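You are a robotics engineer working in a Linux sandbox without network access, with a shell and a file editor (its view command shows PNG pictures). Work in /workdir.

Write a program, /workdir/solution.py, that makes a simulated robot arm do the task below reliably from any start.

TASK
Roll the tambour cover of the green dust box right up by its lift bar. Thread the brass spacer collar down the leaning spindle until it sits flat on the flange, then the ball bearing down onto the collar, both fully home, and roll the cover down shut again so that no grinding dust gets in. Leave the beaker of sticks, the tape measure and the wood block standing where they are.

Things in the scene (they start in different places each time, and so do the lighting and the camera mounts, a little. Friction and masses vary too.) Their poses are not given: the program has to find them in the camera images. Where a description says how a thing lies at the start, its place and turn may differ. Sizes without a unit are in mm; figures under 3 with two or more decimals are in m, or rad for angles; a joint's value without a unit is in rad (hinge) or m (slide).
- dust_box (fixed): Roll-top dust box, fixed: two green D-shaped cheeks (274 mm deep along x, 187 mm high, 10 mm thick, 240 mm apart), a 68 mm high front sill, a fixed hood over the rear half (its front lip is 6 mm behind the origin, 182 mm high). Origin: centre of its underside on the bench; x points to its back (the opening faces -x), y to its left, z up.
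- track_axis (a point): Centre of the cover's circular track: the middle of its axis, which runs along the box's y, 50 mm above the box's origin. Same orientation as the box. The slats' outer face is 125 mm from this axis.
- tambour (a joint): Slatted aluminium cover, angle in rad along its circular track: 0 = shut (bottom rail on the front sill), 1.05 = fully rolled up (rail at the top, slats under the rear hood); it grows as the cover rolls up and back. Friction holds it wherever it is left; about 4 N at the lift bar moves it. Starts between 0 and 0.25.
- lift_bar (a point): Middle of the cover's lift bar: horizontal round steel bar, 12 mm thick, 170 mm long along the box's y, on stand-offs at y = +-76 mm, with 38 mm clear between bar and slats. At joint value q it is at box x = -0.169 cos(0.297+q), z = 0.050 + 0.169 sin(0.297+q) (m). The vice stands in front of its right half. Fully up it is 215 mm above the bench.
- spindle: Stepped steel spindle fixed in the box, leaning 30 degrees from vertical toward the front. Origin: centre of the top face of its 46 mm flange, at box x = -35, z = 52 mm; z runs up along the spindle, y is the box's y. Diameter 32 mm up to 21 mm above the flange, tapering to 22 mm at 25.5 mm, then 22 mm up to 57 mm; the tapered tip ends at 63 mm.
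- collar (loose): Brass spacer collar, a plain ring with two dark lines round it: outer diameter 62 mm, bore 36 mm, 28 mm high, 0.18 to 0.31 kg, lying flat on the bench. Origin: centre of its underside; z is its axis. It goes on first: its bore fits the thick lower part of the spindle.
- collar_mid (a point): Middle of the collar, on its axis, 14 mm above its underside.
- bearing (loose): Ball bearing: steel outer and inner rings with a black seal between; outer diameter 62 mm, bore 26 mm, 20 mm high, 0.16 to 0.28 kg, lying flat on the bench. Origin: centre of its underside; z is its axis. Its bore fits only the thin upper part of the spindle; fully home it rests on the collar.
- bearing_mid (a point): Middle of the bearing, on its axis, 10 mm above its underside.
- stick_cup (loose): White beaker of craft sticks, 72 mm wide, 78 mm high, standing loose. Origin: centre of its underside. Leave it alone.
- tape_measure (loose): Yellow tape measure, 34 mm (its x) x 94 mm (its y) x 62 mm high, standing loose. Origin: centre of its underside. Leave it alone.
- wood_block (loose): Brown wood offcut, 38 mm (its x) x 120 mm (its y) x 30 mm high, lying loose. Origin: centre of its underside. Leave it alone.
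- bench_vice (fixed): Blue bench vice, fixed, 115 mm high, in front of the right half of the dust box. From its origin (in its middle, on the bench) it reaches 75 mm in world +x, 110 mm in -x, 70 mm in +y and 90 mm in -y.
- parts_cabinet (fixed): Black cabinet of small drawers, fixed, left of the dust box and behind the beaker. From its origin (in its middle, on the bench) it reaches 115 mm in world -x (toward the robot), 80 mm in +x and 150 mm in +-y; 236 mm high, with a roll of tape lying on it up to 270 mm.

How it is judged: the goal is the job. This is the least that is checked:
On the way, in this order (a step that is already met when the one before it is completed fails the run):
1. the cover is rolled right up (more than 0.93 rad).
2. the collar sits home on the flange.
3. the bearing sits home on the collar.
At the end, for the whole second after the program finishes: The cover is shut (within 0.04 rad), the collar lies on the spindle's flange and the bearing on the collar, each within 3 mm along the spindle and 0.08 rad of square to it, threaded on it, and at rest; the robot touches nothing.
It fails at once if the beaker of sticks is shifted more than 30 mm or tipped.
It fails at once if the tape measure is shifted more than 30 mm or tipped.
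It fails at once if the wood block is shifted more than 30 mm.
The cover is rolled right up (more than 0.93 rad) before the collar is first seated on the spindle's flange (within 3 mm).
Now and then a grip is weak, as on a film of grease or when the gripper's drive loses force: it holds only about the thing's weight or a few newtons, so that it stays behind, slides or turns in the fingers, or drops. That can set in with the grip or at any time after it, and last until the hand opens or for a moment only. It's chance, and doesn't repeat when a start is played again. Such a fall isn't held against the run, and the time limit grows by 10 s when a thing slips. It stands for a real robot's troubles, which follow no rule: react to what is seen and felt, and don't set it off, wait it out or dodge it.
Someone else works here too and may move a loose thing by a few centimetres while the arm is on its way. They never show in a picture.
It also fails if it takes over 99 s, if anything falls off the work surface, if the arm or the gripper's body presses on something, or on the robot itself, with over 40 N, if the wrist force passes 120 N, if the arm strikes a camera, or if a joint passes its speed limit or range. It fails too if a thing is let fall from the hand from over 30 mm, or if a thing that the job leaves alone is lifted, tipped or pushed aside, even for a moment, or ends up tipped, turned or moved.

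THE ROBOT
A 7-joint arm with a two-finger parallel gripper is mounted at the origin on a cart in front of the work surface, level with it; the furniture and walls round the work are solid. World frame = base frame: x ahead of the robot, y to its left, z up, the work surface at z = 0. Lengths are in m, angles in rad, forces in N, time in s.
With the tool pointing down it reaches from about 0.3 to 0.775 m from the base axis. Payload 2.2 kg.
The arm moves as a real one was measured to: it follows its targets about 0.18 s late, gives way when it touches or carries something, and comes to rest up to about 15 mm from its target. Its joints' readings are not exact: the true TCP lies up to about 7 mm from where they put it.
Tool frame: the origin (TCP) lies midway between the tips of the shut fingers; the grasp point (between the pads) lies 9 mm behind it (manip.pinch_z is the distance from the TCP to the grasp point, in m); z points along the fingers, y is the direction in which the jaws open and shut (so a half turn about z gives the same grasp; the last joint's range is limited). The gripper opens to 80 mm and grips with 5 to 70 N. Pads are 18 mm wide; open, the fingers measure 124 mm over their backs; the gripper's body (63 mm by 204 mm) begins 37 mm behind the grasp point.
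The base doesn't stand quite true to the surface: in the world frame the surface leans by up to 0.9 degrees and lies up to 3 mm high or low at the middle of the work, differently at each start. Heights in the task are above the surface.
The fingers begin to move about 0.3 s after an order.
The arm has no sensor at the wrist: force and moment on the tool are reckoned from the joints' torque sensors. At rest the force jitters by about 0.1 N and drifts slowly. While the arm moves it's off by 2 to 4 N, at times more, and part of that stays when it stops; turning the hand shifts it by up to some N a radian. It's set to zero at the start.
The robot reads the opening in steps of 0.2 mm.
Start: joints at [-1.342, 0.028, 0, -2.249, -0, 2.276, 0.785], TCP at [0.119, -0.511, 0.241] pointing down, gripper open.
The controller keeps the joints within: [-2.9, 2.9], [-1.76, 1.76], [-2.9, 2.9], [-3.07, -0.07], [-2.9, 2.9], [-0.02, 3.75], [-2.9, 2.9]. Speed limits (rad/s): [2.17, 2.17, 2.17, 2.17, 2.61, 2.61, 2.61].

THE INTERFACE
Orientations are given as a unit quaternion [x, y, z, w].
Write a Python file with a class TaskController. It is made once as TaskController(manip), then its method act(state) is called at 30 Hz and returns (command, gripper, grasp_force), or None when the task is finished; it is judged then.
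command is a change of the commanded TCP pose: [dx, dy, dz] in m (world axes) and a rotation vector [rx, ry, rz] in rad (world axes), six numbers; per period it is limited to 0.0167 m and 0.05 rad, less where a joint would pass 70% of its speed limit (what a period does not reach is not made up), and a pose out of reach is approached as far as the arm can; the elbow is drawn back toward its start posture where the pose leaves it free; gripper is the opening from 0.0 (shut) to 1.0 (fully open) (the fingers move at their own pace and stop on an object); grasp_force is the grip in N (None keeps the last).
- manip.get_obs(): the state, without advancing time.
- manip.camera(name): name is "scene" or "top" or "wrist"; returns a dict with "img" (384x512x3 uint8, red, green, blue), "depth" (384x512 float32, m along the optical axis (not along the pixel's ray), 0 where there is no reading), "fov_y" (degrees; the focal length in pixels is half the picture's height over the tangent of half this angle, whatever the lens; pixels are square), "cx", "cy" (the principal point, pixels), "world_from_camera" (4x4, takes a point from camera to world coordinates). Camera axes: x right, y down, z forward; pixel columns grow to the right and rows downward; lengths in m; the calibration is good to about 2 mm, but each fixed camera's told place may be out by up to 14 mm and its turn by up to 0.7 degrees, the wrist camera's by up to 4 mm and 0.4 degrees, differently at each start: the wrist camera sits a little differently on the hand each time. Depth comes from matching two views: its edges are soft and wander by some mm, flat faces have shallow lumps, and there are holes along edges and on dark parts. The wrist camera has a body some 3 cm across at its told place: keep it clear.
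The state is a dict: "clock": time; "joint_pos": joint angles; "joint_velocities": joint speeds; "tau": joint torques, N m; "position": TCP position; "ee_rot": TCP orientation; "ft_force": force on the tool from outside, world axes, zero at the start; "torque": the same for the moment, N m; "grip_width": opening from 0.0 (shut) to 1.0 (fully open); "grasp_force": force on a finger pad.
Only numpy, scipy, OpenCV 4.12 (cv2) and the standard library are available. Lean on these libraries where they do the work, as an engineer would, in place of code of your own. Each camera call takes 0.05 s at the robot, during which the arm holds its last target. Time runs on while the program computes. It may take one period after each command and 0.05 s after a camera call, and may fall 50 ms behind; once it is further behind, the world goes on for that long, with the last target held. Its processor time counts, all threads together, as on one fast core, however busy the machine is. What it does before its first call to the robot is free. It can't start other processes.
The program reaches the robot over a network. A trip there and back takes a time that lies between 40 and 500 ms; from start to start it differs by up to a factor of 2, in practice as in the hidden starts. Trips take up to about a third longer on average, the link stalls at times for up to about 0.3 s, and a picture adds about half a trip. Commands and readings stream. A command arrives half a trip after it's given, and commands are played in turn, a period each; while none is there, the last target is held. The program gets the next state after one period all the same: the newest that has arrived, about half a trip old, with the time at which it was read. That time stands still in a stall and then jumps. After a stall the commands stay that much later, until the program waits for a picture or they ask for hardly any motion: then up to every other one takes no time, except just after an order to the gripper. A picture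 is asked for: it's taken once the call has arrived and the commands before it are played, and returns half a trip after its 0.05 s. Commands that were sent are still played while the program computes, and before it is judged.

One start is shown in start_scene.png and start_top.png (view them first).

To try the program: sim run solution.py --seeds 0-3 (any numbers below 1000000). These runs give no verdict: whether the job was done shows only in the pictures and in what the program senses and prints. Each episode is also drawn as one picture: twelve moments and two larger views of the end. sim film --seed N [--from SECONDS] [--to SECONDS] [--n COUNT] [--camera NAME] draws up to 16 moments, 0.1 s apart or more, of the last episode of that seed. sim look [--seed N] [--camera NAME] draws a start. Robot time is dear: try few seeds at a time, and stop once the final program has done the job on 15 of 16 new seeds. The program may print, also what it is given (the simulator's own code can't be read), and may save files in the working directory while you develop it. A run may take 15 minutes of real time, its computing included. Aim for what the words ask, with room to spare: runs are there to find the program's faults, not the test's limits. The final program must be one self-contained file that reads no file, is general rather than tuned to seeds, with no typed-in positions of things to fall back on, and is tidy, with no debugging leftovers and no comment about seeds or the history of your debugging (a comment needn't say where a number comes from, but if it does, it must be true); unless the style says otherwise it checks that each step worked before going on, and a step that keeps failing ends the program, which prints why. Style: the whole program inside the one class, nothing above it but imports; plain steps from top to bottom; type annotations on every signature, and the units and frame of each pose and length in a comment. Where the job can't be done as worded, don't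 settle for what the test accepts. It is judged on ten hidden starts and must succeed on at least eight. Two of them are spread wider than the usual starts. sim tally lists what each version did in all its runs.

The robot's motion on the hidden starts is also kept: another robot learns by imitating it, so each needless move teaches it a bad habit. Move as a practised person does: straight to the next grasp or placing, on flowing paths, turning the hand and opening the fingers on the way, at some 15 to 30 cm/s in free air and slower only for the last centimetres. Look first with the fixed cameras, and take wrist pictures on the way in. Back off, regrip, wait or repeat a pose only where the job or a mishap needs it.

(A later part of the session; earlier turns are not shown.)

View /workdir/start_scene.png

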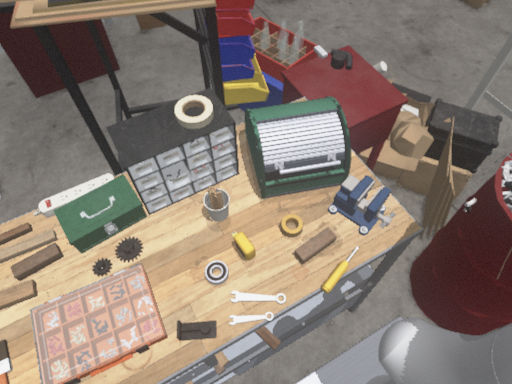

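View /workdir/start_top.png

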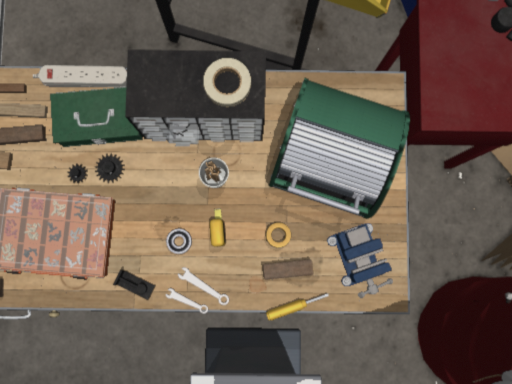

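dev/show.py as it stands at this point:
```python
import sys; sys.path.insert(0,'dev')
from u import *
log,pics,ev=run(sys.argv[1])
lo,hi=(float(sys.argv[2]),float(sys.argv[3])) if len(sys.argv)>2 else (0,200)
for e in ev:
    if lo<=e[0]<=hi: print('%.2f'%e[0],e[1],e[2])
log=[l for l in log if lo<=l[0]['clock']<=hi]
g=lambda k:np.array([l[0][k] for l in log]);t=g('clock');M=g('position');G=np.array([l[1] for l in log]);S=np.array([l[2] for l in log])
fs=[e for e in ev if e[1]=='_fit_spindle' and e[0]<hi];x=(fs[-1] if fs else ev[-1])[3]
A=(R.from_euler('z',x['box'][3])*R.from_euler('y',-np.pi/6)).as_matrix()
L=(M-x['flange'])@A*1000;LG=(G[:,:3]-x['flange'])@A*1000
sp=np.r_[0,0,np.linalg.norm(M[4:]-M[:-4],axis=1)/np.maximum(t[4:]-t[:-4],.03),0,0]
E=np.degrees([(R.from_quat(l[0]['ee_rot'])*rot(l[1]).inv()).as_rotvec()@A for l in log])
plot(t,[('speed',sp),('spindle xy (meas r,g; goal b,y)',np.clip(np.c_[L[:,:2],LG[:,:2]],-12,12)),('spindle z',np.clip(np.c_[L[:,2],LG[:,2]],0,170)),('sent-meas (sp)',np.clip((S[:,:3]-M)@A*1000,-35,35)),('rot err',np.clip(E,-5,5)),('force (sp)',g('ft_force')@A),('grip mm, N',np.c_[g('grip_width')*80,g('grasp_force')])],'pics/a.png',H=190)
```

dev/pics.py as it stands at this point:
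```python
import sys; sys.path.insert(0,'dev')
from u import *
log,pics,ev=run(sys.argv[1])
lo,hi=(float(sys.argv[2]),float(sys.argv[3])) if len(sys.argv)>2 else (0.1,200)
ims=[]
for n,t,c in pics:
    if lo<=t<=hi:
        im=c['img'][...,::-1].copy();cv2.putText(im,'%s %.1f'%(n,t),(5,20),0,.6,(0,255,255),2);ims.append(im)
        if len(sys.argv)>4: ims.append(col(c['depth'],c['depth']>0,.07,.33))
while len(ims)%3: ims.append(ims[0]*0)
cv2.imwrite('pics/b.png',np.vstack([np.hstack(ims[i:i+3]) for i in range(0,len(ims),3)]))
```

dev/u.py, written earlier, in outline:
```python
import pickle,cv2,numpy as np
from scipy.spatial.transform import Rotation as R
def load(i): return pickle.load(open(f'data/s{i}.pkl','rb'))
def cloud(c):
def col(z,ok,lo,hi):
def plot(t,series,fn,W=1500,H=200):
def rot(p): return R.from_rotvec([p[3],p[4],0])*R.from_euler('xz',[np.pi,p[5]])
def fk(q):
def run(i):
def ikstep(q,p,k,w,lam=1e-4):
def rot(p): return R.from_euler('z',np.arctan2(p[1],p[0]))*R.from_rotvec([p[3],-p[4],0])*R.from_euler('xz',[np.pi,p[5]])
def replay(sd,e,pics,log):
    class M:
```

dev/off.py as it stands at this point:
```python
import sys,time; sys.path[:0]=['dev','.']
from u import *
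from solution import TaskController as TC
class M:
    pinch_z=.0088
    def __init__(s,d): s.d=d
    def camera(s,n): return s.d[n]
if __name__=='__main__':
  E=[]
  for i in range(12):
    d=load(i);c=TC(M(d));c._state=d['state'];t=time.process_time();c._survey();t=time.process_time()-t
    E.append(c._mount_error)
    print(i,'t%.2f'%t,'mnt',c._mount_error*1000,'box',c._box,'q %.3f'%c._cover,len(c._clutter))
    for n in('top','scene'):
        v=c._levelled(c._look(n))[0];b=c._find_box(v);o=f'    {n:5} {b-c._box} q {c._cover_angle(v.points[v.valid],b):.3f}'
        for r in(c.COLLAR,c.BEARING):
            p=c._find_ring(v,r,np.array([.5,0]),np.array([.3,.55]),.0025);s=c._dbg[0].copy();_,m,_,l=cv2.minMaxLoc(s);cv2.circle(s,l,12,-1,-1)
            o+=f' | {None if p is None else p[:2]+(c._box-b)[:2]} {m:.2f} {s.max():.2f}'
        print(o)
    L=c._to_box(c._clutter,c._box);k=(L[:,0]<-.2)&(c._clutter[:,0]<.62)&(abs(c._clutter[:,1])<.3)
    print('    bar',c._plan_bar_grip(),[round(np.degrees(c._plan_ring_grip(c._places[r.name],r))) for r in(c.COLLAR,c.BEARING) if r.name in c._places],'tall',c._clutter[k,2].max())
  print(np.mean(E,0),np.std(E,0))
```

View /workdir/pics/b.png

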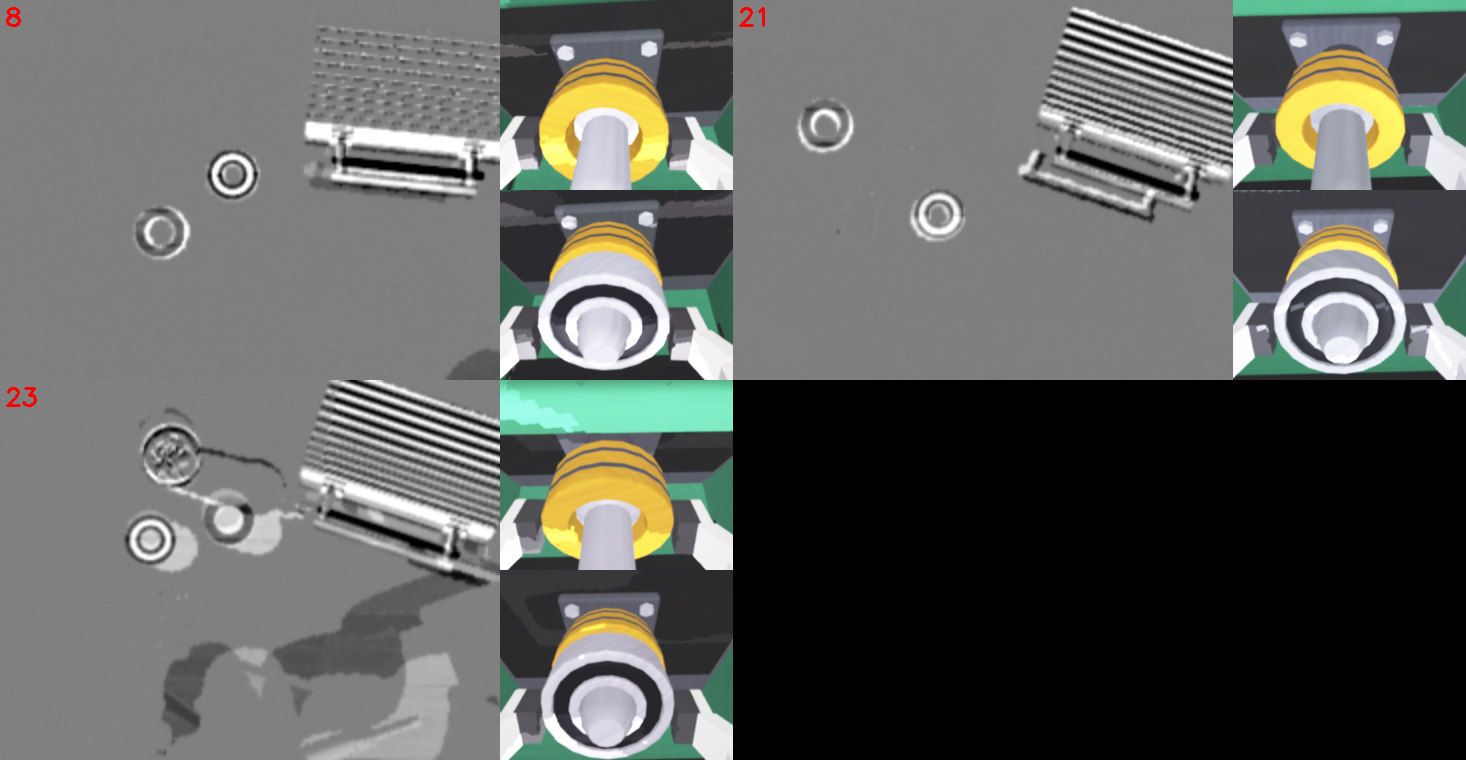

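```bash
cd /workdir; python3 dev/show.py 23 9 27 | cut -c1-180; python3 dev/pics.py 23 9 25
```

View /workdir/pics/b.png

View /workdir/pics/a.png

```text
11.32 _find_ring _ collar -> [0.61 0.08] 
11.32 _fit_ring _ collar [0.61 0.08 0.  ] [0. 0. 1.] -> ([ 0.616   0.0802 -0.0001], [ 0.0013 -0.0018  1.    ], 0.9501) 
11.32 _plan_ring_grip collar [0.616  0.0802] 3.0543 (0.0000, 0.0000, 0.1000, 0.2000, -0.0800) -> (3.0543, 0.2000) 
15.05 _grip 60.0000 -> None 
15.05 _take _ [ 0.616   0.0802  0.0234 -0.0174  0.1992  3.0543] 0.0620 -> None 
15.05 _pick collar -> None 
16.59 _find_ring _ collar -> [0.614 0.082] 
16.59 _search collar -> None 
16.59 _plan_ring_grip collar [0.614 0.082] 3.1416 (0.0000, 0.1000, 0.2000, -0.0800) -> (3.0543, 0.2000) 
18.01 _find_ring _ collar -> [0.612 0.084] 
18.01 _fit_ring _ collar [0.612 0.084 0.   ] [0. 0. 1.] -> ([ 0.6184  0.084  -0.0002], [ 0.0014 -0.0004  1.    ], 0.9233) 
18.01 _plan_ring_grip collar [0.6184 0.084 ] 3.0543 (0.2000, 0.0000, 0.1000, 0.2000, -0.0800) -> (2.9671, 0.2000) 
20.62 _release 1.0000 -> _ 
21.02 _plan_ring_grip collar [0.6184 0.084 ] 3.1416 (0.0000, 0.1000, 0.2000, -0.0800) -> (3.0543, 0.1000) 
21.98 _find_ring _ collar -> [0.614 0.082] 
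21.98 _fit_ring _ collar [0.614 0.082 0.   ] [0. 0. 1.] -> ([ 0.6184  0.0832 -0.0001], [ 0.0023 -0.0019  1.    ], 0.9628) 
21.98 _plan_ring_grip collar [0.6184 0.0832] 3.0543 (0.1000, 0.0000, 0.1000, 0.2000, -0.0800) -> (2.9671, 0.2000) 
24.64 _grip 60.0000 -> None 
24.64 _take _ [ 0.6184  0.0832  0.0234 -0.0347  0.197   2.9671] 0.0620 -> None 
24.64 _pick collar -> None 
26.83 _carry collar -> None 
26.83 _fit_ring _ collar [ 0.0034 -0.      0.0167] [-0.1987  0.     -0.9801] -> ([ 0.0032 -0.0005  0.017 ], [-0.1787  0.012  -0.9838], 0.9827) 
26.83 _held_ring _ collar -> ([ 0.0032 -0.0005  0.017 ], [-0.1787  0.012  -0.9838]) 
26.83 _fit_spindle _ collar -> None [0.0021 0.0067 0.0006]
```

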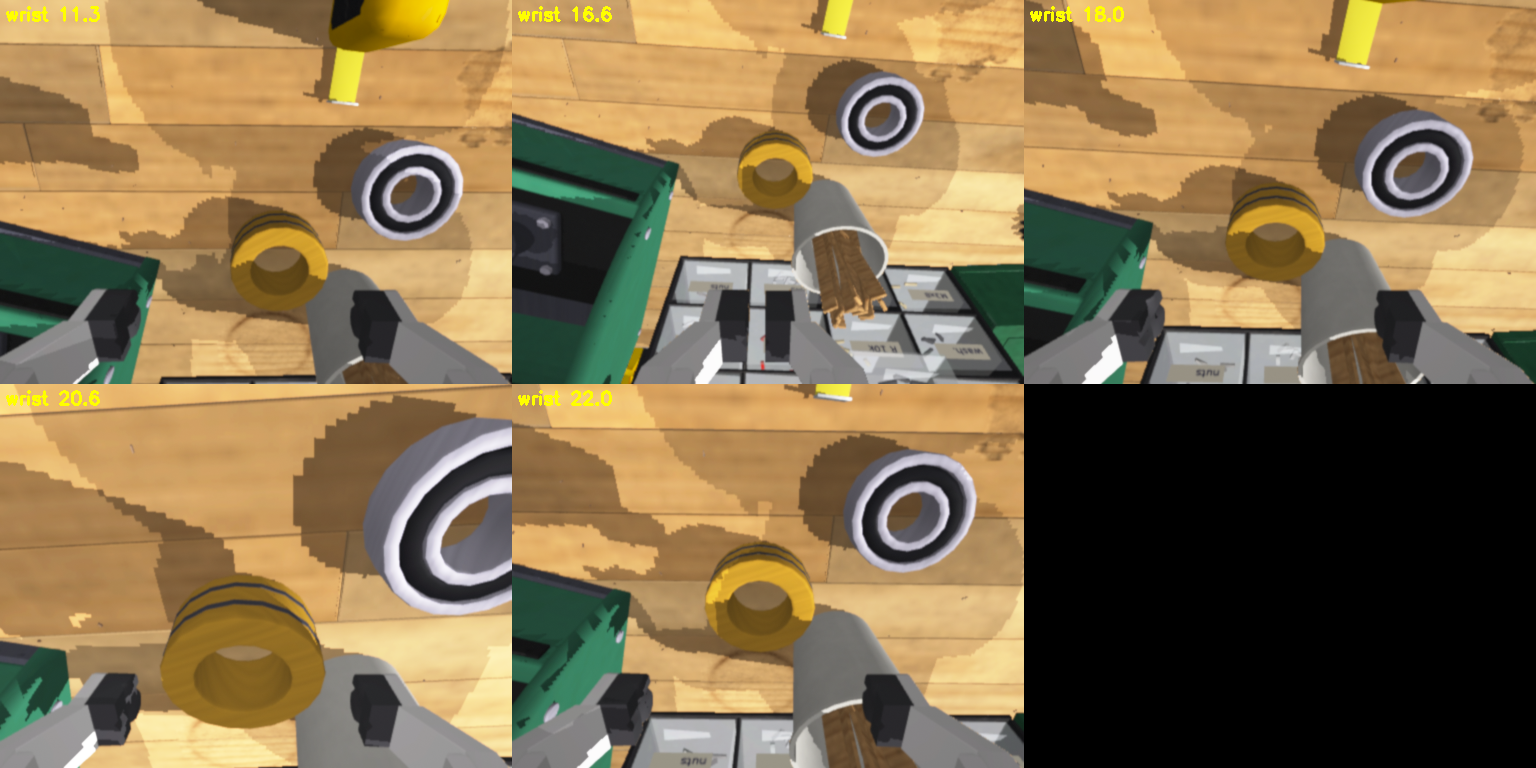

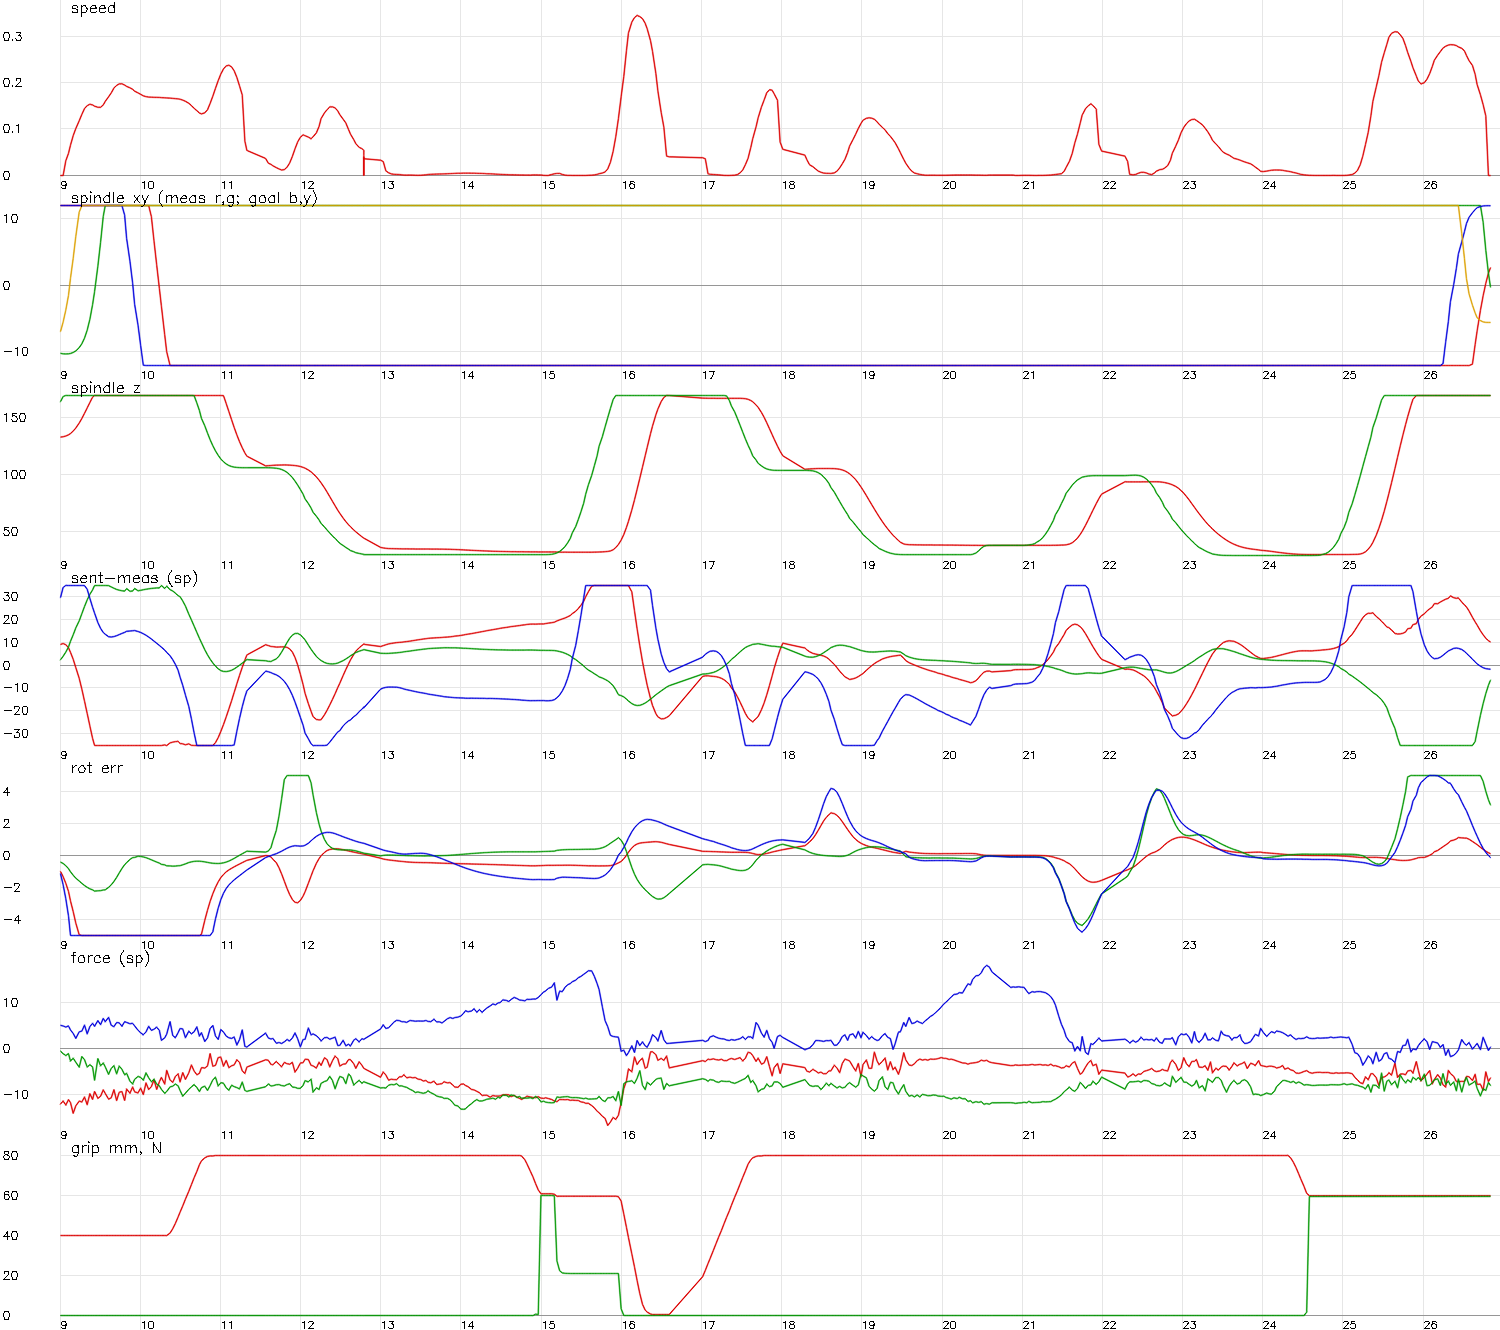

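```bash
cd /workdir; cat > dev/a.py <<'E'
import sys; sys.path[:0]=['dev','.']
from u import *
from off import M,TC
log,pics,ev=run(23);c0=TC(M({n:x for n,_,x in pics[:3]}));c0._state=log[0][0];c0._survey();P=c0._clutter+np.r_[ev[-1][3]['box'][:2]-c0._box[:2],0];P=P[np.linalg.norm(c0._clutter[:,:2]-c0._places['collar'],axis=1)>.043]
E=[e for e in ev if e[1]=='_find_ring' and e[0]>5];o=np.array([.616,.0802]);C=[P]
for e in E[:4]:
    c,v,_=replay(23,e,pics,log);C.append(c._standing(c._without_hand(c._levelled(v)[0])))
ims=[]
for P in C:
    r=np.linalg.norm(P[:,:2]-o,axis=1);P=P[(r<.2)];im=np.full((500,500,3),255,np.uint8);px=lambda q:(int(250-q[1]*1700),int(300-q[0]*1700))
    for q in P[np.argsort(P[:,2])]: cv2.circle(im,px(q[:2]-o),2,cv2.applyColorMap(np.uint8([[min(255,q[2]/.12*255)]]),cv2.COLORMAP_TURBO)[0,0].tolist(),-1)
    pose=c._ring_pose(c.COLLAR,np.r_[o,0],3.05,.2)
    for lo,hi in c.HAND[[0,2,4]]: cv2.polylines(im,[np.array([px(c._rotation(pose).apply([x,y,hi[2]])[:2]) for x,y in((lo[0],lo[1]),(lo[0],hi[1]),(hi[0],hi[1]),(hi[0],lo[1]))])],True,(0,0,0))
    cv2.polylines(im,[np.array([px(c._from_box(np.array([x,y,0]))[:2]+[.002,.006]-o) for x,y in((-.137,0),(-.137,.13),(0,.13))])],False,(255,0,255));im[:,0]=0;ims.append(im)
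ims.append(ims[0]*0);cv2.imwrite('pics/a.png',np.vstack([np.hstack(ims[:3]),np.hstack(ims[3:])]))
S=np.arange(-120,221,10);print('     ',S)
for nm,P in(('map+w',np.vstack(C[:2])),('wrist',np.vstack(C[1:3]))):
    P=P[np.linalg.norm(P[:,:2]-o,axis=1)>.043];print(nm)
    for l in(-.08,0,.1,.2,.3,.4): print('%5.2f'%l,' '.join('%4d'%(1000*c._clearance(c._ring_pose(c.COLLAR,np.r_[o,0],s,l),P)) for s in np.radians(S)))
E
python3 dev/a.py
```

View /workdir/pics/a.png

```text
      [-120 -110 -100  -90  -80  -70  -60  -50  -40  -30  -20  -10    0   10   20   30   40   50   60   70   80   90  100  110  120  130  140  150  160  170  180
  190  200  210  220]
map+w
-0.08   -5  -10  -16  -24  -25  -24  -19  -22  -25  -25  -21  -13  -15  -16  -18  -19  -13   -6  -12  -19  -12  -10  -16  -24  -25  -25  -21  -21  -25  -25  -19  -13   -7   -3   -3
 0.00    0   -2   -8  -15  -24  -25  -24  -20  -21  -25  -25  -19  -16  -14  -18  -19  -13   -8  -15  -19  -12  -15  -24  -25  -24  -20  -21  -25  -24  -19  -16  -14   -7   -3    0
 0.10    4    3   -1   -8  -14  -24  -25  -26  -23  -19  -25  -26  -22  -15  -18  -19  -18  -17  -19  -19  -18  -26  -25  -24  -17  -24  -26  -25  -18  -12  -14  -16  -10   -8   -1
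 0.20    6    5   -1  -15  -19  -17  -24  -27  -27  -27  -22  -27  -27  -25  -20  -19  -18  -19  -19  -23  -27  -27  -25  -22  -27  -27  -26  -18  -14   -6   -9  -16  -16  -11   -8
 0.30   -1   -3   -4  -15  -19  -19  -16  -25  -29  -30  -29  -28  -30  -30  -30  -26  -23  -25  -29  -30  -29  -28  -28  -29  -29  -29  -19  -16  -10   -1   -3  -14  -16  -11  -15
 0.40  -11   -9  -15  -18  -19  -21  -26  -25  -27  -31  -31  -31  -31  -31  -30  -30  -31  -31  -31  -30  -31  -31  -31  -30  -29  -19  -16  -13   -4   -1   -1  -10  -16  -14  -19
wrist
-0.08    0    0   -7  -14  -18  -23  -22  -22  -22  -21  -15  -11  -15  -16  -15  -14  -19  -18  -19  -16   -3   -5  -13  -14  -21  -22  -22  -22  -22  -19  -16  -13  -11   -3    0
 0.00    3    4   -2  -10  -14  -19  -22  -22  -22  -21  -21  -14  -16  -15  -13  -17  -19  -19  -19  -16   -3  -10  -14  -19  -22  -22  -22  -21  -21  -14  -16  -15  -13   -7    1
 0.10    5    5   -2  -14  -18  -15  -19  -22  -22  -23  -22  -21  -16  -13   -9  -17  -19  -19  -19  -16   -8  -15  -20  -23  -23  -22  -22  -21  -14  -11  -15  -16  -15  -13   -5
 0.20    4    5   -3  -16  -19  -19  -16  -20  -24  -24  -24  -24  -21  -13  -10  -17  -19  -19  -19  -16  -15  -22  -25  -23  -25  -24  -22  -15  -13   -5  -13  -16  -16  -19  -15
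 0.30   -9    3   -5  -17  -19  -19  -18  -16  -21  -27  -27  -27  -26  -24  -17  -19  -19  -19  -19  -20  -26  -26  -26  -27  -27  -25  -17  -15   -9    0  -10  -15  -16  -20  -20
 0.40  -21  -12  -11  -18  -19  -19  -19  -16  -20  -26  -30  -30  -30  -30  -28  -24  -23  -25  -27  -30  -30  -29  -30  -29  -28  -18  -16  -13   -4    3   -5  -15  -16  -20  -27
```

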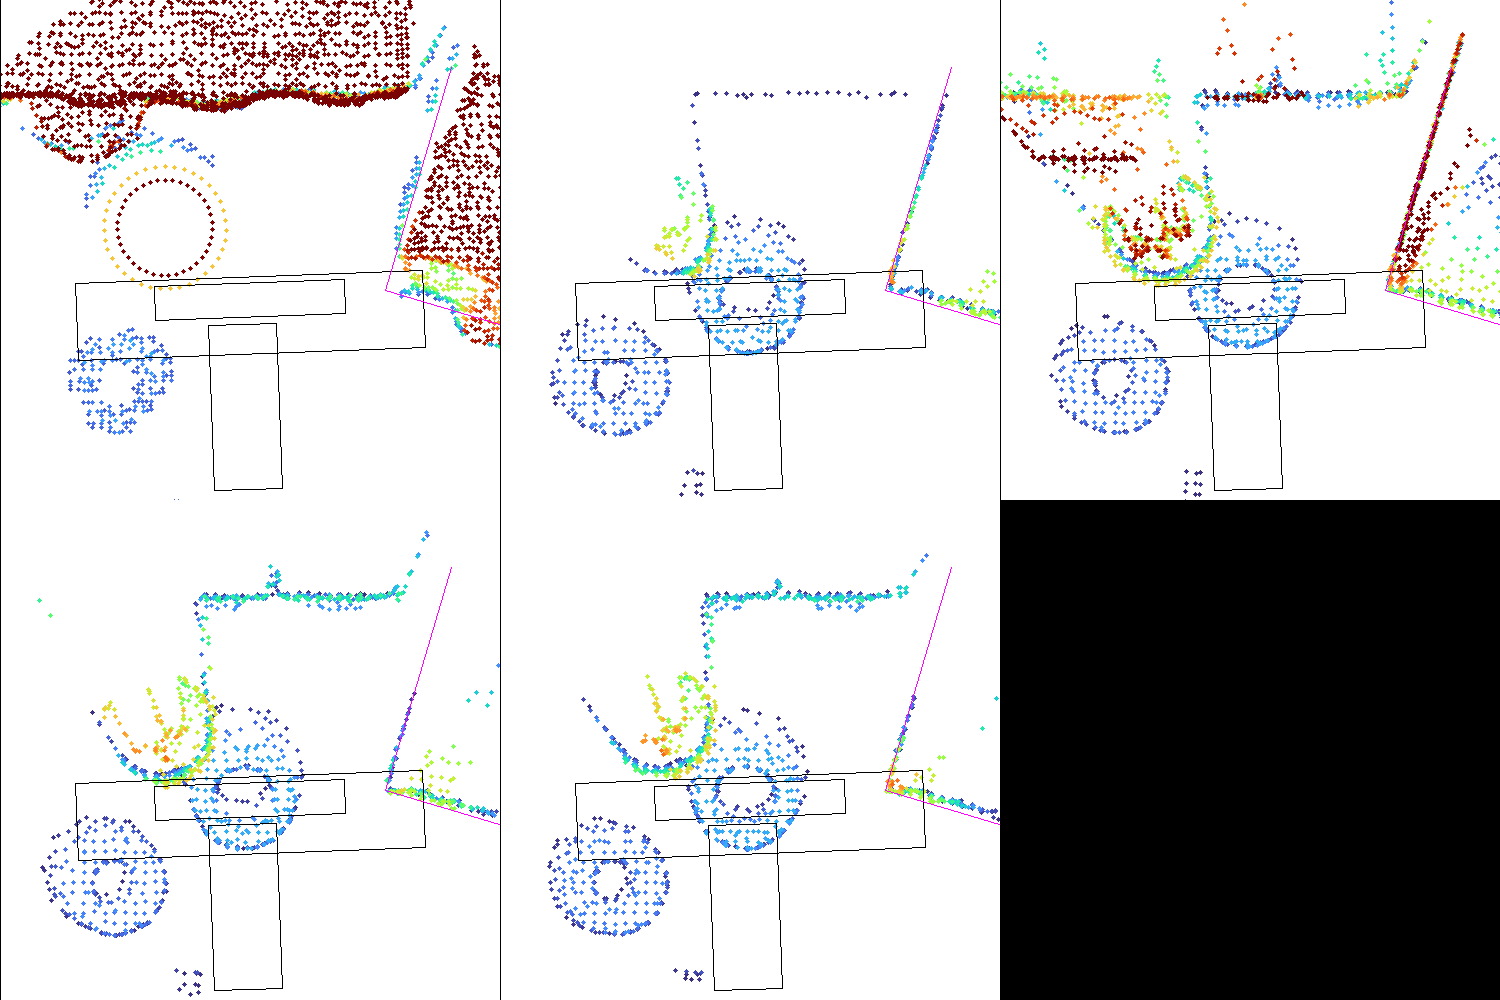

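```bash
cd /workdir; cat > dev/mc.py <<'E'
import os; os.environ['OPENBLAS_NUM_THREADS']='1'
import sys; sys.path[:0]=['dev','.']
from u import *
from off import M,TC
from multiprocessing import Pool
H=TC.HAND.copy();H[2,:,0]=[-.021,.021];H[0,:,0]=[-.012,.012];H[1,:,0]=[-.013,.013];TC.HAND=H
S=np.arange(-110,201,5);L=[(0,0),(.1,0),(.2,0),(-.08,0),(.1,.004),(.2,.006),(-.08,-.004),(.4,.006),(-.3,-.004)]
def f(i):
    rng=np.random.default_rng(i);d=load(i);c=TC(M(d));c._state=d['state'];c._survey();out=[]
    for g in(c.COLLAR,c.BEARING):
        p=c._places[g.name];P=c._clutter=c._clutter[np.linalg.norm(c._clutter[:,:2]-p,axis=1)>.043]
        for k in range(9 if g.brass else 1):
            while True:
                a=rng.uniform(0,6.28);o=p+(k>0)*rng.uniform(.015,.035)*np.array([np.cos(a),np.sin(a)]);r=np.linalg.norm(P[:,:2]-o,axis=1)
                if r.min()>.028 or k==0: break
            N=P[(r<np.where(P[:,2]>.035,.16,.09))];T=[]
            for l,x in L:
                T.append([])
                for s in np.radians(S):
                    q=c._ring_pose(g,np.r_[o,0],s,l);q[:2]+=c._rotation(q).apply([x,0,0])[:2];T[-1].append(c._clearance(q,N))
            out.append((k>0,np.array(T)))
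    return out
O=sum(Pool(4).map(f,range(32)),[])
for mv in(False,True):
    A=np.array([t for m,t in O if m==mv])*1000;print('moved',mv,len(A))
    for nm,ls,lo,hi in(('now',[0,1,2,3],10,190),('+offset',[0,4,5,6],10,190),('+spin -30..200',[0,4,5,6],-30,200),('+spin -110..200',[0,4,5,6],-110,200),('+big lean',[0,4,5,6,7,8],-30,200)):
        b=A[:,ls][:,:,(S>=lo)&(S<=hi)].max((1,2));print('  %-16s'%nm,*['<%d: %.1f%%'%(x,100*np.mean(b<x)) for x in(-3,0,3,6,10)])
E
time python3 dev/mc.py
```

```text
moved False 64
  now              <-3: 0.0% <0: 0.0% <3: 0.0% <6: 1.6% <10: 4.7%
  +offset          <-3: 0.0% <0: 0.0% <3: 0.0% <6: 1.6% <10: 4.7%
  +spin -30..200   <-3: 0.0% <0: 0.0% <3: 0.0% <6: 1.6% <10: 4.7%
  +spin -110..200  <-3: 0.0% <0: 0.0% <3: 0.0% <6: 1.6% <10: 4.7%
  +big lean        <-3: 0.0% <0: 0.0% <3: 0.0% <6: 1.6% <10: 3.1%
moved True 256
  now              <-3: 0.0% <0: 0.8% <3: 2.7% <6: 5.1% <10: 7.4%
  +offset          <-3: 0.0% <0: 0.0% <3: 0.4% <6: 3.1% <10: 6.2%
  +spin -30..200   <-3: 0.0% <0: 0.0% <3: 0.4% <6: 3.1% <10: 6.2%
  +spin -110..200  <-3: 0.0% <0: 0.0% <3: 0.0% <6: 1.6% <10: 5.5%
  +big lean        <-3: 0.0% <0: 0.0% <3: 0.0% <6: 1.6% <10: 3.5%

real	0m13.758s
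user	0m46.683s
sys	0m0.512s
```

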